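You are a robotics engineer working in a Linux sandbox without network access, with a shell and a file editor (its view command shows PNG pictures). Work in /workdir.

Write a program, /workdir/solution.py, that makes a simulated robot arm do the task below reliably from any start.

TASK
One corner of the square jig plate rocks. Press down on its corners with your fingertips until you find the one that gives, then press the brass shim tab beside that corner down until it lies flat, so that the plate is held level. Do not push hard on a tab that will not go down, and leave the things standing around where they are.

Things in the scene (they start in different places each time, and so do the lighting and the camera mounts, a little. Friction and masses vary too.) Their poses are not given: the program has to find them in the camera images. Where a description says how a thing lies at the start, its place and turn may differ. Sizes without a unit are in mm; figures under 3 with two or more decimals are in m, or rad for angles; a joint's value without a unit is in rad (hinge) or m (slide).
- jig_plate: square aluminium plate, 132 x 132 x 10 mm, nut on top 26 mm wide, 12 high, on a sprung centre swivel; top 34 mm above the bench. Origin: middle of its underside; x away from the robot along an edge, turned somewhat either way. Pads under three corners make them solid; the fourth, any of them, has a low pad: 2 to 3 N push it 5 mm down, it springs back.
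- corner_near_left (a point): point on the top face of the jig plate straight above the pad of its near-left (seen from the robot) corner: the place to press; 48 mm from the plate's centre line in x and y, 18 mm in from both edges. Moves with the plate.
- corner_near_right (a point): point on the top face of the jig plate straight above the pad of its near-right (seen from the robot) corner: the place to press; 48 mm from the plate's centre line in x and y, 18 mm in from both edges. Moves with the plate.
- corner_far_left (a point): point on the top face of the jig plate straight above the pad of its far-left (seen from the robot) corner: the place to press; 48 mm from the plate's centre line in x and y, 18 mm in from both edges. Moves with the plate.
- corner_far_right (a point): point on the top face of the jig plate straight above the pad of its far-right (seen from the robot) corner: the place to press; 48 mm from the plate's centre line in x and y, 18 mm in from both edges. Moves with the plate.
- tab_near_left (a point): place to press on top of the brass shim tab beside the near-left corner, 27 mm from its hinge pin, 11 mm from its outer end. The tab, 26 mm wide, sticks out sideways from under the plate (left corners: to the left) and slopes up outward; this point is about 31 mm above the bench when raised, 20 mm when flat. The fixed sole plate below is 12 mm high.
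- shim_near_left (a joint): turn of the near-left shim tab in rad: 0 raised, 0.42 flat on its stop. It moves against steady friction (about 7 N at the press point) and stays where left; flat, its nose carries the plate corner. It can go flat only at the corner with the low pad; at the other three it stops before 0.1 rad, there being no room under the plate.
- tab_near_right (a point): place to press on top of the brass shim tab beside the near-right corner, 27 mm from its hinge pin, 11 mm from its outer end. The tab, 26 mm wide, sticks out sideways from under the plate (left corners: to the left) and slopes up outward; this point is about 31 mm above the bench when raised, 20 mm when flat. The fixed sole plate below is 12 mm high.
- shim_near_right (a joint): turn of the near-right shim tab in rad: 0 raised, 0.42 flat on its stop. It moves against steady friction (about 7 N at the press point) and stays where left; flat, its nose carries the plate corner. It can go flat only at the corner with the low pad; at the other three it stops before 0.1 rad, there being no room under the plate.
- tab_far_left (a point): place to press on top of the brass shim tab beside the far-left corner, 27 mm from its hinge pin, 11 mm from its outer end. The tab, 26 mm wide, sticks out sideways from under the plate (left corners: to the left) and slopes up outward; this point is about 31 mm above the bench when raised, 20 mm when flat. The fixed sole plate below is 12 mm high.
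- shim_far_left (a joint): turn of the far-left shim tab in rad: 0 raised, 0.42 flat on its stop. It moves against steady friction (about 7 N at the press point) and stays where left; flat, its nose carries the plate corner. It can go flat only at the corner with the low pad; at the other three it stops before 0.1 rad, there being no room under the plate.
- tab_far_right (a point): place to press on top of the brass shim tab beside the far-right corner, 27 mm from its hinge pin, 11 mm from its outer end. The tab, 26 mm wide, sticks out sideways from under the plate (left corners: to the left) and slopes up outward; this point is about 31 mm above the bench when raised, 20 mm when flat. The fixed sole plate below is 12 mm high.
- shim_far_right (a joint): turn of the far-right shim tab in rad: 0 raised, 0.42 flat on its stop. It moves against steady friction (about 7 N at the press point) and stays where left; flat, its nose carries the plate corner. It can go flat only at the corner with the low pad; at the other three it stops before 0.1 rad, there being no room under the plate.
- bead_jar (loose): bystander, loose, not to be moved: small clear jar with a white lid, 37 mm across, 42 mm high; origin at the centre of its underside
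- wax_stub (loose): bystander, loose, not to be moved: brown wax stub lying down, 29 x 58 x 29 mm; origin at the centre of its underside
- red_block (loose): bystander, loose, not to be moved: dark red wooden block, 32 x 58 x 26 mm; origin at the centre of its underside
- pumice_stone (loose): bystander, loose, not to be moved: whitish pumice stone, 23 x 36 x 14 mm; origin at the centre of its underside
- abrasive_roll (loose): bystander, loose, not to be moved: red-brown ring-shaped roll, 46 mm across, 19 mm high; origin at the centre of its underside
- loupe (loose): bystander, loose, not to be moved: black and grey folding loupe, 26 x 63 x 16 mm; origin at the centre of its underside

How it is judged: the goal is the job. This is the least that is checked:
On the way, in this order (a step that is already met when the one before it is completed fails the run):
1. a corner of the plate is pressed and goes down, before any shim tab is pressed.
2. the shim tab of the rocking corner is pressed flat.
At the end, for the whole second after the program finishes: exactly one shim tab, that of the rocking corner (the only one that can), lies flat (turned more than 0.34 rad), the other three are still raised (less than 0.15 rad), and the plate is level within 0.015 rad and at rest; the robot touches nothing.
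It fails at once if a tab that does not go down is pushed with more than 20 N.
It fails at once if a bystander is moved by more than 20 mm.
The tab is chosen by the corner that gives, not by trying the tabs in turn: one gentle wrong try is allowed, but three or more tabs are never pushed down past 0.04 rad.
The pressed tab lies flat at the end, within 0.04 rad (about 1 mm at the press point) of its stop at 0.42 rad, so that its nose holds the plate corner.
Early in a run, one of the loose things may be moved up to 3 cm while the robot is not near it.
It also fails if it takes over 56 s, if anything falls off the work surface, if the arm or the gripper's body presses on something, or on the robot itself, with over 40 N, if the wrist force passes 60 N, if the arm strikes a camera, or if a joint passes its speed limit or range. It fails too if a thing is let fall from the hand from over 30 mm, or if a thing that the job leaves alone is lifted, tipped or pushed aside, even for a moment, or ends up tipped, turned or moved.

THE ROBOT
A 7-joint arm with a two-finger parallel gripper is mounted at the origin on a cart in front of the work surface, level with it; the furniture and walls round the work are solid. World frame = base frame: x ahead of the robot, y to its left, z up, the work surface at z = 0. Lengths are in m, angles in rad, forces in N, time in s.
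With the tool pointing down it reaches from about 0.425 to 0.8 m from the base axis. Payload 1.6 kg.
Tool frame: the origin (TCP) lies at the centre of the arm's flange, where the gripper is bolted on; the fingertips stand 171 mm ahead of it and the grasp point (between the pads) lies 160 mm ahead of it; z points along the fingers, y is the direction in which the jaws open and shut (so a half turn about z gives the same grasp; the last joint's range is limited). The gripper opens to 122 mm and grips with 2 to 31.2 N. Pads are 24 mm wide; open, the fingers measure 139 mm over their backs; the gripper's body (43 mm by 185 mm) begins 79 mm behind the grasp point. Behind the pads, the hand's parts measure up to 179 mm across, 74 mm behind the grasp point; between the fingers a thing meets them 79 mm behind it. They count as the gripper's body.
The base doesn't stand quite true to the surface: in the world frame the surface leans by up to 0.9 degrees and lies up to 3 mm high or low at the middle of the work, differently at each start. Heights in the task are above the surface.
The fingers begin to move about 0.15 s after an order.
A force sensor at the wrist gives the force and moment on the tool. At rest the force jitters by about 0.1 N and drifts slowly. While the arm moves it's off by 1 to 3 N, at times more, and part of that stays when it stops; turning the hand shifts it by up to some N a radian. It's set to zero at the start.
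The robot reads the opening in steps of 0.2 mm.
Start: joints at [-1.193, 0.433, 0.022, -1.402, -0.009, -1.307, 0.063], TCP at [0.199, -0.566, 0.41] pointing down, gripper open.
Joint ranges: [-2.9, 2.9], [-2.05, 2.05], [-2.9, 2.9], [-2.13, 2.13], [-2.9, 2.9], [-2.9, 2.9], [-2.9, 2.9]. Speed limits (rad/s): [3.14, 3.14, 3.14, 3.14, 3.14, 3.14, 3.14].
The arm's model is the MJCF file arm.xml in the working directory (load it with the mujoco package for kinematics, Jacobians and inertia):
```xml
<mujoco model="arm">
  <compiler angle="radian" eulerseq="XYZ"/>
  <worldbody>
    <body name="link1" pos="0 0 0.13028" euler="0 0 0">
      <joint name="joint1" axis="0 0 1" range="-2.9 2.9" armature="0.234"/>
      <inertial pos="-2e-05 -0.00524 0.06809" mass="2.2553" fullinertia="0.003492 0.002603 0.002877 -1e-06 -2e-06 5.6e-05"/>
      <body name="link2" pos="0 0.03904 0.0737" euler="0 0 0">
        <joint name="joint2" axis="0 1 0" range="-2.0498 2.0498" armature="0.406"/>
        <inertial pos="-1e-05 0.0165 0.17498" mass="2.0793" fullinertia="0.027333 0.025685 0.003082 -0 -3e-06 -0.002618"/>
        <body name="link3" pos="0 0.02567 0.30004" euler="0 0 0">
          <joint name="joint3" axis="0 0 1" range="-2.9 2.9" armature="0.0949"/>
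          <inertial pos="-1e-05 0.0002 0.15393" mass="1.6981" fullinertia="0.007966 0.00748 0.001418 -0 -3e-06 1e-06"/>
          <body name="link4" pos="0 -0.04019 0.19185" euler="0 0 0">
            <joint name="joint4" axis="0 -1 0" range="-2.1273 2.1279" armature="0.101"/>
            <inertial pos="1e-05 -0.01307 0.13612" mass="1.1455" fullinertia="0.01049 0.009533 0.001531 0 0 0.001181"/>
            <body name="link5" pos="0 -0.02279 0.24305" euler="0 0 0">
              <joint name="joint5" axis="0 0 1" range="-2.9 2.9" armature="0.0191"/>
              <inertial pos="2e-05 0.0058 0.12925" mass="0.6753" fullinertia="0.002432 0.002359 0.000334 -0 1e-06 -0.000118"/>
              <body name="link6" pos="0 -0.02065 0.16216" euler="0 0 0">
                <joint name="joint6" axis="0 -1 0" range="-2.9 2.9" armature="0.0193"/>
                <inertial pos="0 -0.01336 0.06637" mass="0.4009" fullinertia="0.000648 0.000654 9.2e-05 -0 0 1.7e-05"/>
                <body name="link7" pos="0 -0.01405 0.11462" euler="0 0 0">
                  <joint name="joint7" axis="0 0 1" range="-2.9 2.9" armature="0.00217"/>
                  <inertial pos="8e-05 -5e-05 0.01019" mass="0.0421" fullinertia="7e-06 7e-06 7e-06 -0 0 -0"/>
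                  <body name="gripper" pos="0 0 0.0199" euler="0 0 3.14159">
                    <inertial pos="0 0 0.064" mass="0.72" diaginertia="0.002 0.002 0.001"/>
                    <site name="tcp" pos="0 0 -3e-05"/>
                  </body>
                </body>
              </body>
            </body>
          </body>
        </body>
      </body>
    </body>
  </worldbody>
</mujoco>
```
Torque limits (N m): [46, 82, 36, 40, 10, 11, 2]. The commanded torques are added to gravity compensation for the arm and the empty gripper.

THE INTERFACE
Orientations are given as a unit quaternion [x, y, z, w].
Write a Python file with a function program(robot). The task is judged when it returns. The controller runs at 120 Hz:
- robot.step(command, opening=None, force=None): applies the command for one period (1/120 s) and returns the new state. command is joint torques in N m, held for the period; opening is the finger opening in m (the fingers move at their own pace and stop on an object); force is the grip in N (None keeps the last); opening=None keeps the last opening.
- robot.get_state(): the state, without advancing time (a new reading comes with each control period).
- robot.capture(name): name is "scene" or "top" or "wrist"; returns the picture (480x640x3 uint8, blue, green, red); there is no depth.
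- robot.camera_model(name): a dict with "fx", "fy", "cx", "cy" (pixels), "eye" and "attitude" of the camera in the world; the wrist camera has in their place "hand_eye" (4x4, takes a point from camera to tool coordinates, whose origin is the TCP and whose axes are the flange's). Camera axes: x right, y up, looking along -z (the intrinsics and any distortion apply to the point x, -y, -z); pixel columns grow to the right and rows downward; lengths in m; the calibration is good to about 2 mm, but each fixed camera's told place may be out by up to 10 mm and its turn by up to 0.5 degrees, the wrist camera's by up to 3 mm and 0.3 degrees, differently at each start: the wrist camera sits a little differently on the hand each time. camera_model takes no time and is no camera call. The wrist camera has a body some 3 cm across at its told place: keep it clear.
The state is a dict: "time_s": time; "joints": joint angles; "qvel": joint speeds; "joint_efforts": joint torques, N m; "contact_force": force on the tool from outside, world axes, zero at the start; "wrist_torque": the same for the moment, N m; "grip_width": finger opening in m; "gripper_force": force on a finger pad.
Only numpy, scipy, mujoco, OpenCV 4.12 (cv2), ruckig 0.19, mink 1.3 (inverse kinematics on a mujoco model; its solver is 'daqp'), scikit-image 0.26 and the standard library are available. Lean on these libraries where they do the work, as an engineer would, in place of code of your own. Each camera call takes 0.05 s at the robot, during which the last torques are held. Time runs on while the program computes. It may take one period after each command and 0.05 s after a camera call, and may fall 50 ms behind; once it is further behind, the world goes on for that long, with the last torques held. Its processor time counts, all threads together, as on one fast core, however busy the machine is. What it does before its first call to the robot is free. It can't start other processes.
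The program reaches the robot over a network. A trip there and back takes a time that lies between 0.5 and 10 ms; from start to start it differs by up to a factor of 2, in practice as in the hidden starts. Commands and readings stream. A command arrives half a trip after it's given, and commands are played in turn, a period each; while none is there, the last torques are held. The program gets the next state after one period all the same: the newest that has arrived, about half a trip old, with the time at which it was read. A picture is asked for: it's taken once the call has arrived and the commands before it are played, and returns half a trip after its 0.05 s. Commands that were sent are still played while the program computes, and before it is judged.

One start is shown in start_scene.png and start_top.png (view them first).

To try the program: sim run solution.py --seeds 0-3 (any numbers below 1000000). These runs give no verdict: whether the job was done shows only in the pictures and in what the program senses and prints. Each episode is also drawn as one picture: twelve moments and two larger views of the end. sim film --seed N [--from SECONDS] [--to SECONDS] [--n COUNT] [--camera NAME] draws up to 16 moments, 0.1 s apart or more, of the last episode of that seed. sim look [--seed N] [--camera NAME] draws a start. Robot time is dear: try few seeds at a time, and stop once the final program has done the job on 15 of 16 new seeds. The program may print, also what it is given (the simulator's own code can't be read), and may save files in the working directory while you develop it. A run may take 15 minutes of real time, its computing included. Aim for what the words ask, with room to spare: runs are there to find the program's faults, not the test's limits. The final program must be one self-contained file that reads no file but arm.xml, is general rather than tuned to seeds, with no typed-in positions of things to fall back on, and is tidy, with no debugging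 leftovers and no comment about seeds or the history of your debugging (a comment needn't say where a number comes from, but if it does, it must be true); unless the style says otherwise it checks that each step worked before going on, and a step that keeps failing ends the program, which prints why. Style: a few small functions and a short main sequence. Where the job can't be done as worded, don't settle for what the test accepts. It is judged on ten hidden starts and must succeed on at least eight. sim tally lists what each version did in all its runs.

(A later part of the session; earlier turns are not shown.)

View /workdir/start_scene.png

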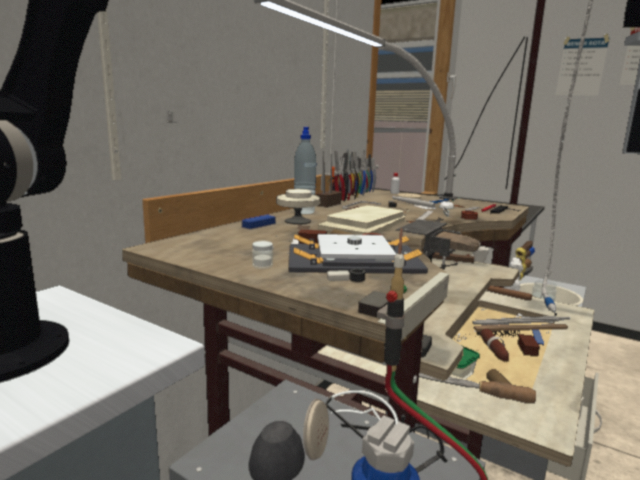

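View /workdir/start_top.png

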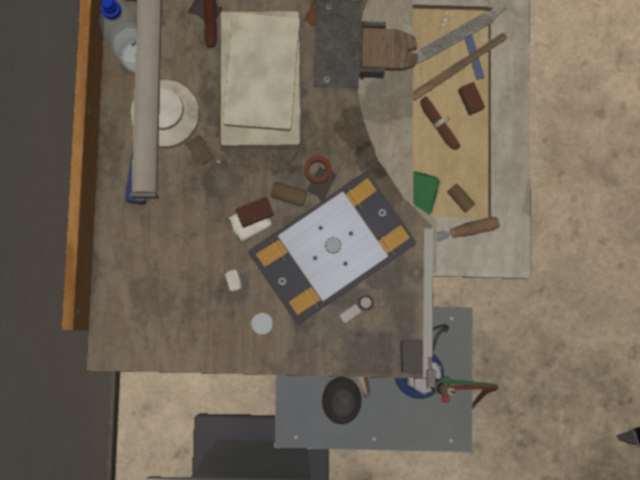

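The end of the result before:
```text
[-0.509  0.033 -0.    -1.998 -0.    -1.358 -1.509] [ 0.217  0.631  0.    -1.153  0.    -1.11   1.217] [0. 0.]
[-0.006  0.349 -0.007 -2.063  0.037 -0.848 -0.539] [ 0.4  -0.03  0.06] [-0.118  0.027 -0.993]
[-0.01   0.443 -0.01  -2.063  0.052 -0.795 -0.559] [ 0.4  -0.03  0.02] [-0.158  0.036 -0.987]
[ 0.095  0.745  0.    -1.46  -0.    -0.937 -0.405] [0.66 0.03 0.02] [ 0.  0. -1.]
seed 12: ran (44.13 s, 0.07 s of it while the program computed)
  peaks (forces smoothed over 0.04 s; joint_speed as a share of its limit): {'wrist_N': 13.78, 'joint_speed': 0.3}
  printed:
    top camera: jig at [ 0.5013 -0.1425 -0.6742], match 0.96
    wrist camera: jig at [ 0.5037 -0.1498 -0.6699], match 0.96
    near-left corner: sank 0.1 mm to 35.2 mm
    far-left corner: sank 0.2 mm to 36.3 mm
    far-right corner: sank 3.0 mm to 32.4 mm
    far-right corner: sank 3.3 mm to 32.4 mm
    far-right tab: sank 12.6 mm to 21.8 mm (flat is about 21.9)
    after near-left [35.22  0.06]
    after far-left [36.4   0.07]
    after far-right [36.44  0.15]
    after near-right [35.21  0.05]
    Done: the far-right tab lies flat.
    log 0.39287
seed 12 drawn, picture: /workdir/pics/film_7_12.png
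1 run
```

```bash
cd /workdir; cat solution.py; sim run solution.py --seeds 100-103
```

```text
"""Find the rocking corner of the jig plate by touch and press its shim tab flat."""
import cv2
import mink
import mujoco
import numpy as np
import ruckig
from scipy.optimize import least_squares
from scipy.spatial.transform import Rotation

DT = 1 / 120
FINGER_LENGTH = 0.171
IK_STEP = 0.1  # rad per iteration; short steps keep the arm in its present posture

# The jig, in m: distances from its centre lines and heights above the bench.
PLATE_HALF, PLATE_TOP = 0.066, 0.034
PAD_OUT = 0.048
TAB_OUT = 0.105
TAB_SLANT = 0.24  # a tab's press point moves this far outward for each unit it goes down
TAB_DROP = 0.0105  # fingertip height on the sunken corner less that on its flat tab
CORNERS = {"near-left": (-1, 1), "far-left": (1, 1), "far-right": (1, -1), "near-right": (-1, -1)}

# Fingertip heights in m, feeling speed in m/s and forces in N.
LOOK_HEIGHT, PARK_HEIGHT, TRAVEL_HEIGHT, FEEL_HEIGHT = 0.21, 0.11, 0.062, 0.049
FEEL_SPEED = 0.010
TOUCH_FORCE, CORNER_FORCE, TAB_FORCE = 1.0, 7.0, 13.0
MIN_GIVE = 0.001  # a corner that sinks this far under the fingertips is the rocking one

# Joint servo gains and the friction fed forward.
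KP = np.array([300, 600, 150, 250, 30, 35, 4.0])
KD = np.array([18, 30, 7, 9, 1.2, 1.2, 0.12])
FRICTION = np.array([1.5, 4.5, 0.8, 1.8, 0.2, 0.2, 0.04])
INTEGRAL_RATE, BLEND_RATE = 3.0, 4.0


class Failure(Exception):
    """A step of the job did not work."""


def profile(start, goal, speed, acceleration):
    """Yield one point per control period of a smooth, straight move."""
    n = len(start)
    move = ruckig.InputParameter(n)
    move.current_position, move.target_position = list(start), list(goal)
    move.max_velocity, move.max_acceleration = [speed] * n, [acceleration] * n
    move.max_jerk = [6 * acceleration] * n
    move.synchronization = ruckig.Synchronization.Phase
    path = ruckig.Trajectory(n)
    ruckig.Ruckig(n).calculate(move, path)
    for t in np.arange(DT, path.duration + DT, DT):
        yield np.array(path.at_time(min(t, path.duration))[0])


class Arm:
    """Position control of the shut fingertips, with the tool pointing down."""

    def __init__(self, robot):
        spec = mujoco.MjSpec.from_file("arm.xml")
        spec.body("gripper").add_site(name="tip", pos=[0, 0, FINGER_LENGTH])
        self.model = spec.compile()
        self.model.opt.gravity[:] = 0
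        self.model.jnt_range[:] *= 0.97
        self.data = mujoco.MjData(self.model)
        self.ik = mink.Configuration(self.model)
        self.reach = mink.FrameTask("tip", "site", position_cost=50.0, orientation_cost=1.0)
        self.elbow_up = mink.PostureTask(self.model, cost=[0, 0, 2.0, 0, 0, 0, 0])
        self.elbow_up.set_target(np.zeros(7))
        self.robot, self.state = robot, robot.get_state()
        self.target, self.speed = np.array(self.state["joints"]), np.zeros(7)
        self.motor, self.integral = self.target.copy(), np.zeros(7)

    def tool(self, joints=None):
        """Tool pose (4x4) for the given joint angles, by default the measured ones."""
        self.data.qpos[:] = self.state["joints"] if joints is None else joints
        mujoco.mj_kinematics(self.model, self.data)
        site, pose = self.data.site("tcp"), np.eye(4)
        pose[:3, :3], pose[:3, 3] = site.xmat.reshape(3, 3), site.xpos
        return pose

    def tip(self, joints=None):
        return self.tool(joints)[:3] @ [0, 0, FINGER_LENGTH, 1]

    def solve(self, tip, yaw, iterations=1):
        """Joint angles that put the fingertips at tip; the tool leans only if a joint range demands it."""
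        turn = mink.SO3.from_rpy_radians(np.pi, 0, yaw)
        self.reach.set_target(mink.SE3.from_rotation_and_translation(turn, tip))
        self.ik.update(self.target)
        for _ in range(iterations):
            change = mink.solve_ik(self.ik, [self.reach, self.elbow_up], 1.0, "daqp", damping=1e-6)
            self.ik.integrate_inplace(change / max(1.0, np.abs(change).max() / IK_STEP), 1.0)
        return self.ik.q

    def servo(self, target):
        """Track the joint target for one period.

        The joints have play, so the loop is closed on an angle that follows the
        speed reading at once and the angle reading only slowly.
        """
        speed = (target - self.target) / DT
        self.data.qpos[:], self.data.qvel[:] = target, speed
        self.data.qacc[:] = np.clip((speed - self.speed) / DT, -3, 3)
        mujoco.mj_inverse(self.model, self.data)
        spring = KP * (self.target - self.motor)
        self.integral += INTEGRAL_RATE * DT * spring
        torque = (self.data.qfrc_inverse + FRICTION * np.tanh(speed / 0.01)
                  + spring + self.integral + KD * (speed - self.state["qvel"]))
        self.target, self.speed = target, speed
        self.state = self.robot.step(torque, opening=0.0)
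        self.motor += DT * (self.state["qvel"] + BLEND_RATE * (self.state["joints"] - self.motor))

    def hold(self, seconds):
        for _ in range(round(seconds / DT)):
            self.servo(self.target)

    def settle(self):
        """Wait until the fingertips have reached their target."""
        for _ in range(10):
            self.hold(0.2)
            if np.linalg.norm(self.tip() - self.tip(self.target)) < 0.004:
                return
        raise Failure("the arm does not reach its target")

    def swing_to(self, tip, yaw):
        for joints in profile(self.target, self.solve(tip, yaw, 40), 0.9, 1.5):
            self.servo(joints)
        self.settle()

    def line_to(self, tip, yaw):
        for point in profile(self.tip(self.target), tip, 0.18, 0.5):
            self.servo(self.solve(point, yaw))


class View:
    """A picture together with the pose of the camera that took it."""

    def __init__(self, arm, name):
        self.camera = arm.robot.camera_model(name)
        if name == "wrist":
            pose = arm.tool() @ self.camera["hand_eye"]
            self.axes, self.eye = pose[:3, :3], pose[:3, 3]
        else:
            self.axes = Rotation.from_quat(self.camera["attitude"]).as_matrix()
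            self.eye = np.array(self.camera["eye"])
        self.image = arm.robot.capture(name)

    def colours(self, points):
        """The colours seen at a grid of world points."""
        x, y, z = np.moveaxis((points - self.eye) @ self.axes, -1, 0)
        u = self.camera["cx"] - self.camera["fx"] * x / z
        v = self.camera["cy"] + self.camera["fy"] * y / z
        return cv2.remap(self.image, np.float32(u), np.float32(v), cv2.INTER_LINEAR,
                         borderMode=cv2.BORDER_REPLICATE)


def on_jig(jig, x, y, z):
    """World points for coordinates along the axes of the jig, whose pose is (x, y, yaw)."""
    c, s = np.cos(jig[2]), np.sin(jig[2])
    return np.stack(np.broadcast_arrays(jig[0] + c * x - s * y, jig[1] + s * x + c * y, z), axis=-1)


def match_jig(view, radius, yaws):
    """Rough jig pose and match score: slide a drawing of the jig over the bench below the camera."""
    cell, rows, cols = 0.004, 17, 28
    x, y = np.abs(np.mgrid[-rows:rows + 1, -cols:cols + 1] * cell)
    drawing = np.full(x.shape + (3,), 65, np.uint8)
    drawing[abs(x - PAD_OUT) < 0.013] = (55, 125, 170)
    drawing[(x < PLATE_HALF) & (y < PLATE_HALF)] = 170
    x, y = np.mgrid[-radius:radius:cell, -radius:radius:cell]
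    matches = []
    for yaw in yaws:
        points = on_jig((*view.eye[:2], yaw), x, y, PLATE_TOP)
        scores = cv2.matchTemplate(view.colours(points), drawing, cv2.TM_CCOEFF_NORMED)
        _, score, _, (col, row) = cv2.minMaxLoc(scores)
        matches.append((np.r_[points[row + rows, col + cols, :2], yaw], score))
    return max(matches, key=lambda match: match[1])


def fit_plate(view, jig):
    """Refine the pose by fitting a square to the plate's edges; also say if it fits."""
    out, along = np.meshgrid(PLATE_HALF + np.arange(-0.008, 0.008, 0.0005), np.linspace(-0.055, 0.055, 23))
    sides = (out, along), (-out, along), (along, out), (along, -out)
    points = np.concatenate([on_jig(jig, x, y, PLATE_TOP) for x, y in sides])
    blue = view.colours(points)[..., 0].astype(float)
    steepest = np.argmax(blue[:, :-4] - blue[:, 4:], axis=1) + 2
    edge = points[np.arange(len(points)), steepest]

    def misfit(p):
        local = Rotation.from_euler("z", -p[2]).apply(edge - [p[0], p[1], 0])
        return np.abs(local[:, :2]).max(axis=1) - p[3]

    fit = least_squares(misfit, np.r_[jig, PLATE_HALF], loss="soft_l1", f_scale=0.0005)
    return fit.x[:3], np.mean(abs(fit.fun) < 0.0015) > 0.7 and abs(fit.x[3] - PLATE_HALF) < 0.004


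def locate_jig(arm, camera, radius, yaws):
    for _ in range(3):
        arm.hold(0.4)
        view = View(arm, camera)
        jig, score = match_jig(view, radius, yaws)
        jig, fits = fit_plate(view, jig)
        if score > 0.6 and fits:
            print(f"{camera} camera: jig at {jig.round(4)}, match {score:.2f}")
            return jig
    raise Failure(f"the {camera} camera does not show the jig")


def press(arm, jig, x, y, z, force, slant=0.0):
    """Feel down towards the jig point (x, y, z) until it resists with force, then lift off.

    The path goes outward in y by slant for each unit down. Returns the fingertip
    height at that force and how far the fingertips sank after they first touched.
    """
    def path_at(height):
        return on_jig(jig, x, y + np.sign(y) * slant * (z - height), height)

    arm.line_to(path_at(TRAVEL_HEIGHT), jig[2])
    arm.line_to(path_at(FEEL_HEIGHT), jig[2])
    arm.settle()
    heights, readings, resisted = [], [], False
    for point in profile(path_at(FEEL_HEIGHT), path_at(z - 0.020), FEEL_SPEED, 0.2):
        arm.servo(arm.solve(point, jig[2]))
        heights.append(arm.tip()[2])
        readings.append(arm.state["contact_force"][2])
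        zero = np.median(readings[:72])
        resisted = np.mean(readings[-6:]) - zero > force
        if resisted:
            break
    arm.integral[:] = 0
    arm.line_to(arm.tip(arm.target) * [1, 1, 0] + [0, 0, TRAVEL_HEIGHT], jig[2])
    if not resisted:
        raise Failure("the fingertips met nothing where the jig should be")
    last_free = np.flatnonzero(np.array(readings) - zero < TOUCH_FORCE)[-1]
    return heights[-1], heights[last_free] - heights[-1]


def find_rocking_corner(arm, jig):
    """Press the corners in turn until one gives twice running; return its name and sunken height."""
    for name in 2 * list(CORNERS):
        x, y = PAD_OUT * np.array(CORNERS[name])
        for _ in range(2):
            height, give = press(arm, jig, x, y, PLATE_TOP, CORNER_FORCE)
            print(f"{name} corner: sank {give * 1e3:.1f} mm to {height * 1e3:.1f} mm")
            if give < MIN_GIVE:
                break
        else:
            return name, height
    raise Failure("no corner of the plate gives")


def flatten_tab(arm, jig, name, corner_height):
    """Press the named tab onto its stop, and check by its height that it lies flat."""
    x, y = np.multiply(CORNERS[name], (PAD_OUT, TAB_OUT))
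    flat = corner_height - TAB_DROP
    for _ in range(2):
        height, give = press(arm, jig, x, y, flat, TAB_FORCE, TAB_SLANT)
        print(f"{name} tab: sank {give * 1e3:.1f} mm to {height * 1e3:.1f} mm (flat is about {flat * 1e3:.1f})")
        if abs(height - flat) < 0.002:
            return
    raise Failure(f"the {name} tab does not go flat under {TAB_FORCE:.0f} N")


def program(robot):
    arm = Arm(robot)
    try:
        jig = locate_jig(arm, "top", 0.36, np.radians(np.arange(-60, 61, 4)))
        arm.swing_to(on_jig(jig, -0.03, 0, LOOK_HEIGHT), jig[2])
        jig = locate_jig(arm, "wrist", 0.2, [jig[2]])
        name, corner_height = find_rocking_corner(arm, jig)
        flatten_tab(arm, jig, name, corner_height)
        arm.line_to(on_jig(jig, 0, 0, PARK_HEIGHT), jig[2])
        print(f"Done: the {name} tab lies flat.")
    except Failure as reason:
        print(f"Stopped: {reason}.")
    arm.hold(0.5)
seed 100: ran (20.43 s, 0.1 s of it while the program computed)
  peaks (forces smoothed over 0.04 s; joint_speed as a share of its limit): {'wrist_N': 12.56, 'joint_speed': 0.3}
  printed:
    top camera: jig at [ 0.4934 -0.125  -0.4404], match 0.94
    wrist camera: jig at [ 0.4964 -0.1082 -0.4418], match 0.95
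    near-left corner: sank 3.0 mm to 30.0 mm
    near-left corner: sank 2.7 mm to 30.0 mm
    near-left tab: sank 14.7 mm to 19.2 mm (flat is about 19.5)
    Done: the near-left tab lies flat.
seed 101: ran (30.82 s, 0.1 s of it while the program computed)
  peaks (forces smoothed over 0.04 s; joint_speed as a share of its limit): {'wrist_N': 12.72, 'joint_speed': 0.31}
  printed:
    top camera: jig at [ 0.4717 -0.0507 -0.1035], match 0.94
    wrist camera: jig at [ 0.4718 -0.0471 -0.1025], match 0.93
    near-left corner: sank 0.2 mm to 31.0 mm
    far-left corner: sank 0.2 mm to 31.8 mm
    far-right corner: sank 2.6 mm to 28.2 mm
    far-right corner: sank 3.0 mm to 28.2 mm
    far-right tab: sank 14.4 mm to 18.0 mm (flat is about 17.7)
    Done: the far-right tab lies flat.
seed 102: ran (30.6 s, 0.11 s of it while the program computed)
  peaks (forces smoothed over 0.04 s; joint_speed as a share of its limit): {'wrist_N': 12.36, 'joint_speed': 0.3}
  printed:
    top camera: jig at [ 0.5101 -0.1317 -0.5968], match 0.93
    wrist camera: jig at [ 0.503  -0.1376 -0.5962], match 0.86
    near-left corner: sank 0.1 mm to 32.4 mm
    far-left corner: sank 0.1 mm to 32.0 mm
    far-right corner: sank 2.9 mm to 27.6 mm
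    far-right corner: sank 2.8 mm to 27.6 mm
    far-right tab: sank 13.5 mm to 16.5 mm (flat is about 17.1)
    Done: the far-right tab lies flat.
seed 103: ran (30.63 s, 0.1 s of it while the program computed)
  peaks (forces smoothed over 0.04 s; joint_speed as a share of its limit): {'wrist_N': 12.62, 'joint_speed': 0.3}
  printed:
    top camera: jig at [ 0.4984 -0.1025 -0.0437], match 0.94
    wrist camera: jig at [ 0.4972 -0.1195 -0.0481], match 0.90
    near-left corner: sank 0.1 mm to 31.3 mm
    far-left corner: sank 0.1 mm to 31.9 mm
    far-right corner: sank 3.4 mm to 27.9 mm
    far-right corner: sank 2.8 mm to 27.9 mm
    far-right tab: sank 14.7 mm to 17.2 mm (flat is about 17.4)
    Done: the far-right tab lies flat.
seed 100 drawn, picture: /workdir/pics/film_11_100.png
seed 101 drawn, picture: /workdir/pics/film_11_101.png
seed 102 drawn, picture: /workdir/pics/film_11_102.png
seed 103 drawn, picture: /workdir/pics/film_11_103.png
4 run
```

```bash
cd /workdir; sim run solution.py --seeds 104-109 | grep -v drawn
```

```text
seed 104: ran (20.56 s, 0.09 s of it while the program computed)
  peaks (forces smoothed over 0.04 s; joint_speed as a share of its limit): {'wrist_N': 13.02, 'joint_speed': 0.3}
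  printed:
    top camera: jig at [ 0.5308 -0.0903 -0.2217], match 0.93
    wrist camera: jig at [ 0.5411 -0.0915 -0.2256], match 0.91
    near-left corner: sank 3.2 mm to 30.0 mm
    near-left corner: sank 3.0 mm to 29.9 mm
    near-left tab: sank 15.1 mm to 19.7 mm (flat is about 19.4)
    Done: the near-left tab lies flat.
seed 105: ran (19.3 s, 0.09 s of it while the program computed)
  peaks (forces smoothed over 0.04 s; joint_speed as a share of its limit): {'wrist_N': 12.55, 'joint_speed': 0.3}
  printed:
    top camera: jig at [ 0.5416 -0.0774  0.1443], match 0.94
    wrist camera: jig at [ 0.5339 -0.0914  0.1551], match 0.93
    near-left corner: sank 3.0 mm to 33.4 mm
    near-left corner: sank 2.7 mm to 33.4 mm
    near-left tab: sank 13.7 mm to 22.7 mm (flat is about 22.9)
    Done: the near-left tab lies flat.
seed 106: ran (29.76 s, 0.09 s of it while the program computed)
  peaks (forces smoothed over 0.04 s; joint_speed as a share of its limit): {'wrist_N': 12.72, 'joint_speed': 0.31}
  printed:
    top camera: jig at [ 0.5151 -0.131  -0.0835], match 0.95
    wrist camera: jig at [ 0.5172 -0.1232 -0.081 ], match 0.94
    near-left corner: sank 0.1 mm to 33.6 mm
    far-left corner: sank 0.1 mm to 34.4 mm
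    far-right corner: sank 2.7 mm to 29.7 mm
    far-right corner: sank 2.5 mm to 29.7 mm
    far-right tab: sank 13.6 mm to 18.5 mm (flat is about 19.2)
    Done: the far-right tab lies flat.
seed 107: ran (25.07 s, 0.08 s of it while the program computed)
  peaks (forces smoothed over 0.04 s; joint_speed as a share of its limit): {'wrist_N': 11.84, 'joint_speed': 0.29}
  printed:
    top camera: jig at [ 0.5228 -0.121   0.5051], match 0.95
    wrist camera: jig at [ 0.528  -0.1102  0.5094], match 0.93
    near-left corner: sank 0.1 mm to 34.1 mm
    far-left corner: sank 3.0 mm to 29.8 mm
    far-left corner: sank 2.7 mm to 29.6 mm
    far-left tab: sank 14.3 mm to 18.9 mm (flat is about 19.1)
    Done: the far-left tab lies flat.
seed 108: ran (31.98 s, 0.09 s of it while the program computed)
  peaks (forces smoothed over 0.04 s; joint_speed as a share of its limit): {'wrist_N': 13.46, 'joint_speed': 0.31}
  printed:
    top camera: jig at [ 0.468  -0.0922 -0.3541], match 0.96
    wrist camera: jig at [ 0.4669 -0.0831 -0.3555], match 0.95
    near-left corner: sank 0.2 mm to 36.1 mm
    far-left corner: sank 0.1 mm to 36.8 mm
    far-right corner: sank 0.1 mm to 35.7 mm
    near-right corner: sank 2.5 mm to 32.0 mm
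    near-right corner: sank 2.8 mm to 32.1 mm
    near-right tab: sank 13.7 mm to 20.6 mm (flat is about 21.6)
    Done: the near-right tab lies flat.
seed 109: ran (23.37 s, 0.08 s of it while the program computed)
  peaks (forces smoothed over 0.04 s; joint_speed as a share of its limit): {'wrist_N': 12.79, 'joint_speed': 0.29}
  printed:
    top camera: jig at [ 0.5154 -0.1735 -0.184 ], match 0.94
    wrist camera: jig at [ 0.5166 -0.16   -0.1911], match 0.93
    near-left corner: sank 0.1 mm to 36.9 mm
    far-left corner: sank 2.8 mm to 33.8 mm
    far-left corner: sank 2.7 mm to 33.9 mm
    far-left tab: sank 13.4 mm to 22.5 mm (flat is about 23.4)
    Done: the far-left tab lies flat.
6 run
```

```bash
cd /workdir; sim run solution.py --seeds 110-115 | grep -v drawn; python - <<'E'
import cv2,glob,numpy as np
ims=[]
for s in range(100,116):
    f=glob.glob(f'pics/film_*_{s}.png')[0];a=cv2.imread(f)[675:,:600];a=cv2.resize(a,(480,360),interpolation=cv2.INTER_AREA);cv2.putText(a,str(s),(5,350),0,.8,(0,255,255),2);ims.append(a)
cv2.imwrite('m.png',np.vstack([np.hstack(ims[k:k+4]) for k in range(0,16,4)]))
E
sim tally
```

View /workdir/m.png

```text
seed 110: ran (20.25 s, 0.09 s of it while the program computed)
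  peaks (forces smoothed over 0.04 s; joint_speed as a share of its limit): {'wrist_N': 12.43, 'joint_speed': 0.31}
  printed:
    top camera: jig at [ 0.4505 -0.0758 -0.0704], match 0.96
    wrist camera: jig at [ 0.4672 -0.0727 -0.0702], match 0.94
    near-left corner: sank 3.5 mm to 30.4 mm
    near-left corner: sank 3.2 mm to 30.4 mm
    near-left tab: sank 15.3 mm to 19.8 mm (flat is about 19.9)
    Done: the near-left tab lies flat.
seed 111: ran (23.97 s, 0.08 s of it while the program computed)
  peaks (forces smoothed over 0.04 s; joint_speed as a share of its limit): {'wrist_N': 12.13, 'joint_speed': 0.29}
  printed:
    top camera: jig at [ 0.5404 -0.12    0.3967], match 0.95
    wrist camera: jig at [ 0.5411 -0.1076  0.4068], match 0.95
    near-left corner: sank 0.1 mm to 36.4 mm
    far-left corner: sank 2.7 mm to 32.2 mm
    far-left corner: sank 2.9 mm to 32.2 mm
    far-left tab: sank 14.8 mm to 21.3 mm (flat is about 21.7)
    Done: the far-left tab lies flat.
seed 112: ran (34.91 s, 0.09 s of it while the program computed)
  peaks (forces smoothed over 0.04 s; joint_speed as a share of its limit): {'wrist_N': 12.21, 'joint_speed': 0.3}
  printed:
    top camera: jig at [ 0.532 -0.116  0.038], match 0.93
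    wrist camera: jig at [ 0.529  -0.1274  0.0381], match 0.94
    near-left corner: sank 0.2 mm to 31.3 mm
    far-left corner: sank 0.1 mm to 32.1 mm
    far-right corner: sank 0.2 mm to 32.8 mm
    near-right corner: sank 2.7 mm to 28.2 mm
    near-right corner: sank 2.5 mm to 28.2 mm
    near-right tab: sank 14.6 mm to 17.8 mm (flat is about 17.7)
    Done: the near-right tab lies flat.
seed 113: ran (23.65 s, 0.09 s of it while the program computed)
  peaks (forces smoothed over 0.04 s; joint_speed as a share of its limit): {'wrist_N': 12.96, 'joint_speed': 0.3}
  printed:
    top camera: jig at [ 0.4907 -0.0451 -0.0042], match 0.97
    wrist camera: jig at [ 0.4859 -0.0514  0.0008], match 0.95
    near-left corner: sank 0.2 mm to 37.3 mm
    far-left corner: sank 3.2 mm to 32.8 mm
    far-left corner: sank 3.3 mm to 32.8 mm
    far-left tab: sank 14.5 mm to 22.6 mm (flat is about 22.3)
    Done: the far-left tab lies flat.
seed 114: ran (29.77 s, 0.1 s of it while the program computed)
  peaks (forces smoothed over 0.04 s; joint_speed as a share of its limit): {'wrist_N': 13.14, 'joint_speed': 0.3}
  printed:
    top camera: jig at [ 0.5093 -0.0966  0.4489], match 0.93
    wrist camera: jig at [ 0.5202 -0.0834  0.4487], match 0.94
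    near-left corner: sank 0.1 mm to 31.9 mm
    far-left corner: sank 0.1 mm to 32.2 mm
    far-right corner: sank 3.1 mm to 29.4 mm
    far-right corner: sank 2.4 mm to 29.4 mm
    far-right tab: sank 13.3 mm to 19.4 mm (flat is about 18.9)
    Done: the far-right tab lies flat.
seed 115: ran (29.52 s, 0.09 s of it while the program computed)
  peaks (forces smoothed over 0.04 s; joint_speed as a share of its limit): {'wrist_N': 12.55, 'joint_speed': 0.3}
  printed:
    top camera: jig at [ 0.4928 -0.1497 -0.0518], match 0.93
    wrist camera: jig at [ 0.5018 -0.147  -0.0512], match 0.90
    near-left corner: sank 0.1 mm to 33.5 mm
    far-left corner: sank 0.2 mm to 33.0 mm
    far-right corner: sank 3.0 mm to 29.7 mm
    far-right corner: sank 2.9 mm to 29.7 mm
    far-right tab: sank 12.9 mm to 19.2 mm (flat is about 19.2)
    Done: the far-right tab lies flat.
6 run
version 1, p0.py: 1 runs, on seeds 1; peak wrist force 2 N, highest fall 0 mm, largest shift of a thing to be left alone 0 mm
version 2, p1.py: 1 runs, on seeds 1; peak wrist force 4 N, highest fall 0 mm, largest shift of a thing to be left alone 0 mm
version 3, t.py: 1 runs, on seeds 1; peak wrist force 15 N, highest fall 0 mm, largest shift of a thing to be left alone 0 mm
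version 4, t.py: 3 runs, on seeds 0,5,13; peak wrist force 13 N, highest fall 0 mm, largest shift of a thing to be left alone 0 mm
version 5, t.py: 1 runs, on seeds 12; peak wrist force 14 N, highest fall 0 mm, largest shift of a thing to be left alone 0 mm
version 6, solution.py as it stands: 16 runs, on seeds 100-115; peak wrist force 14 N, highest fall 0 mm, largest shift of a thing to be left alone 0 mm
```

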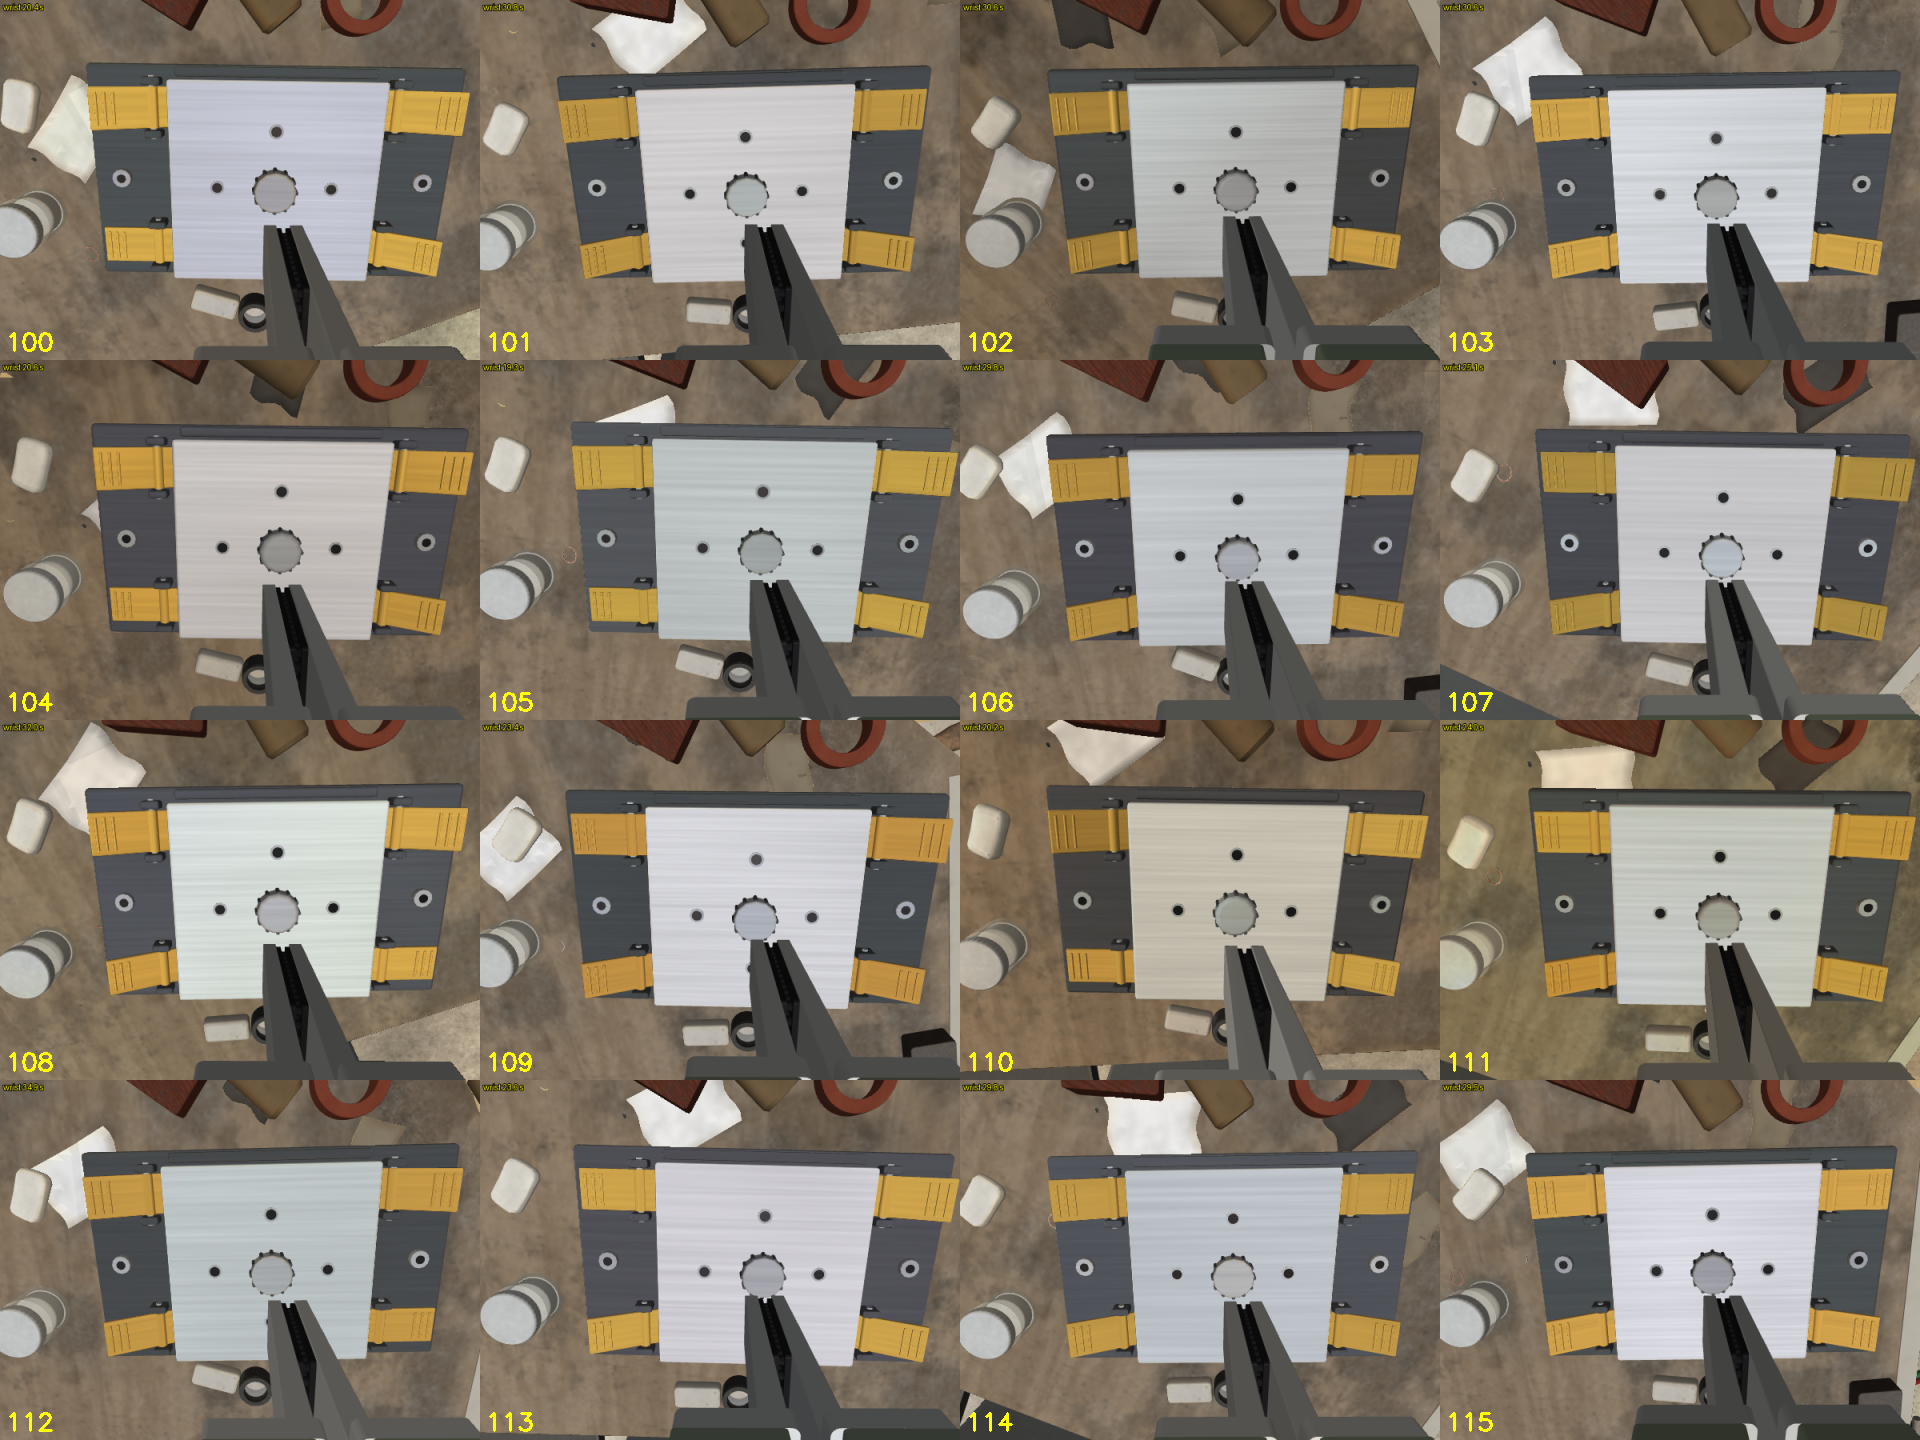

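```bash
cd /workdir; rm -rf p0.py p1.py t.py m.png g.png dev __pycache__; ls
```

```text
arm.xml
pics
solution.py
start_scene.png
start_top.png
```

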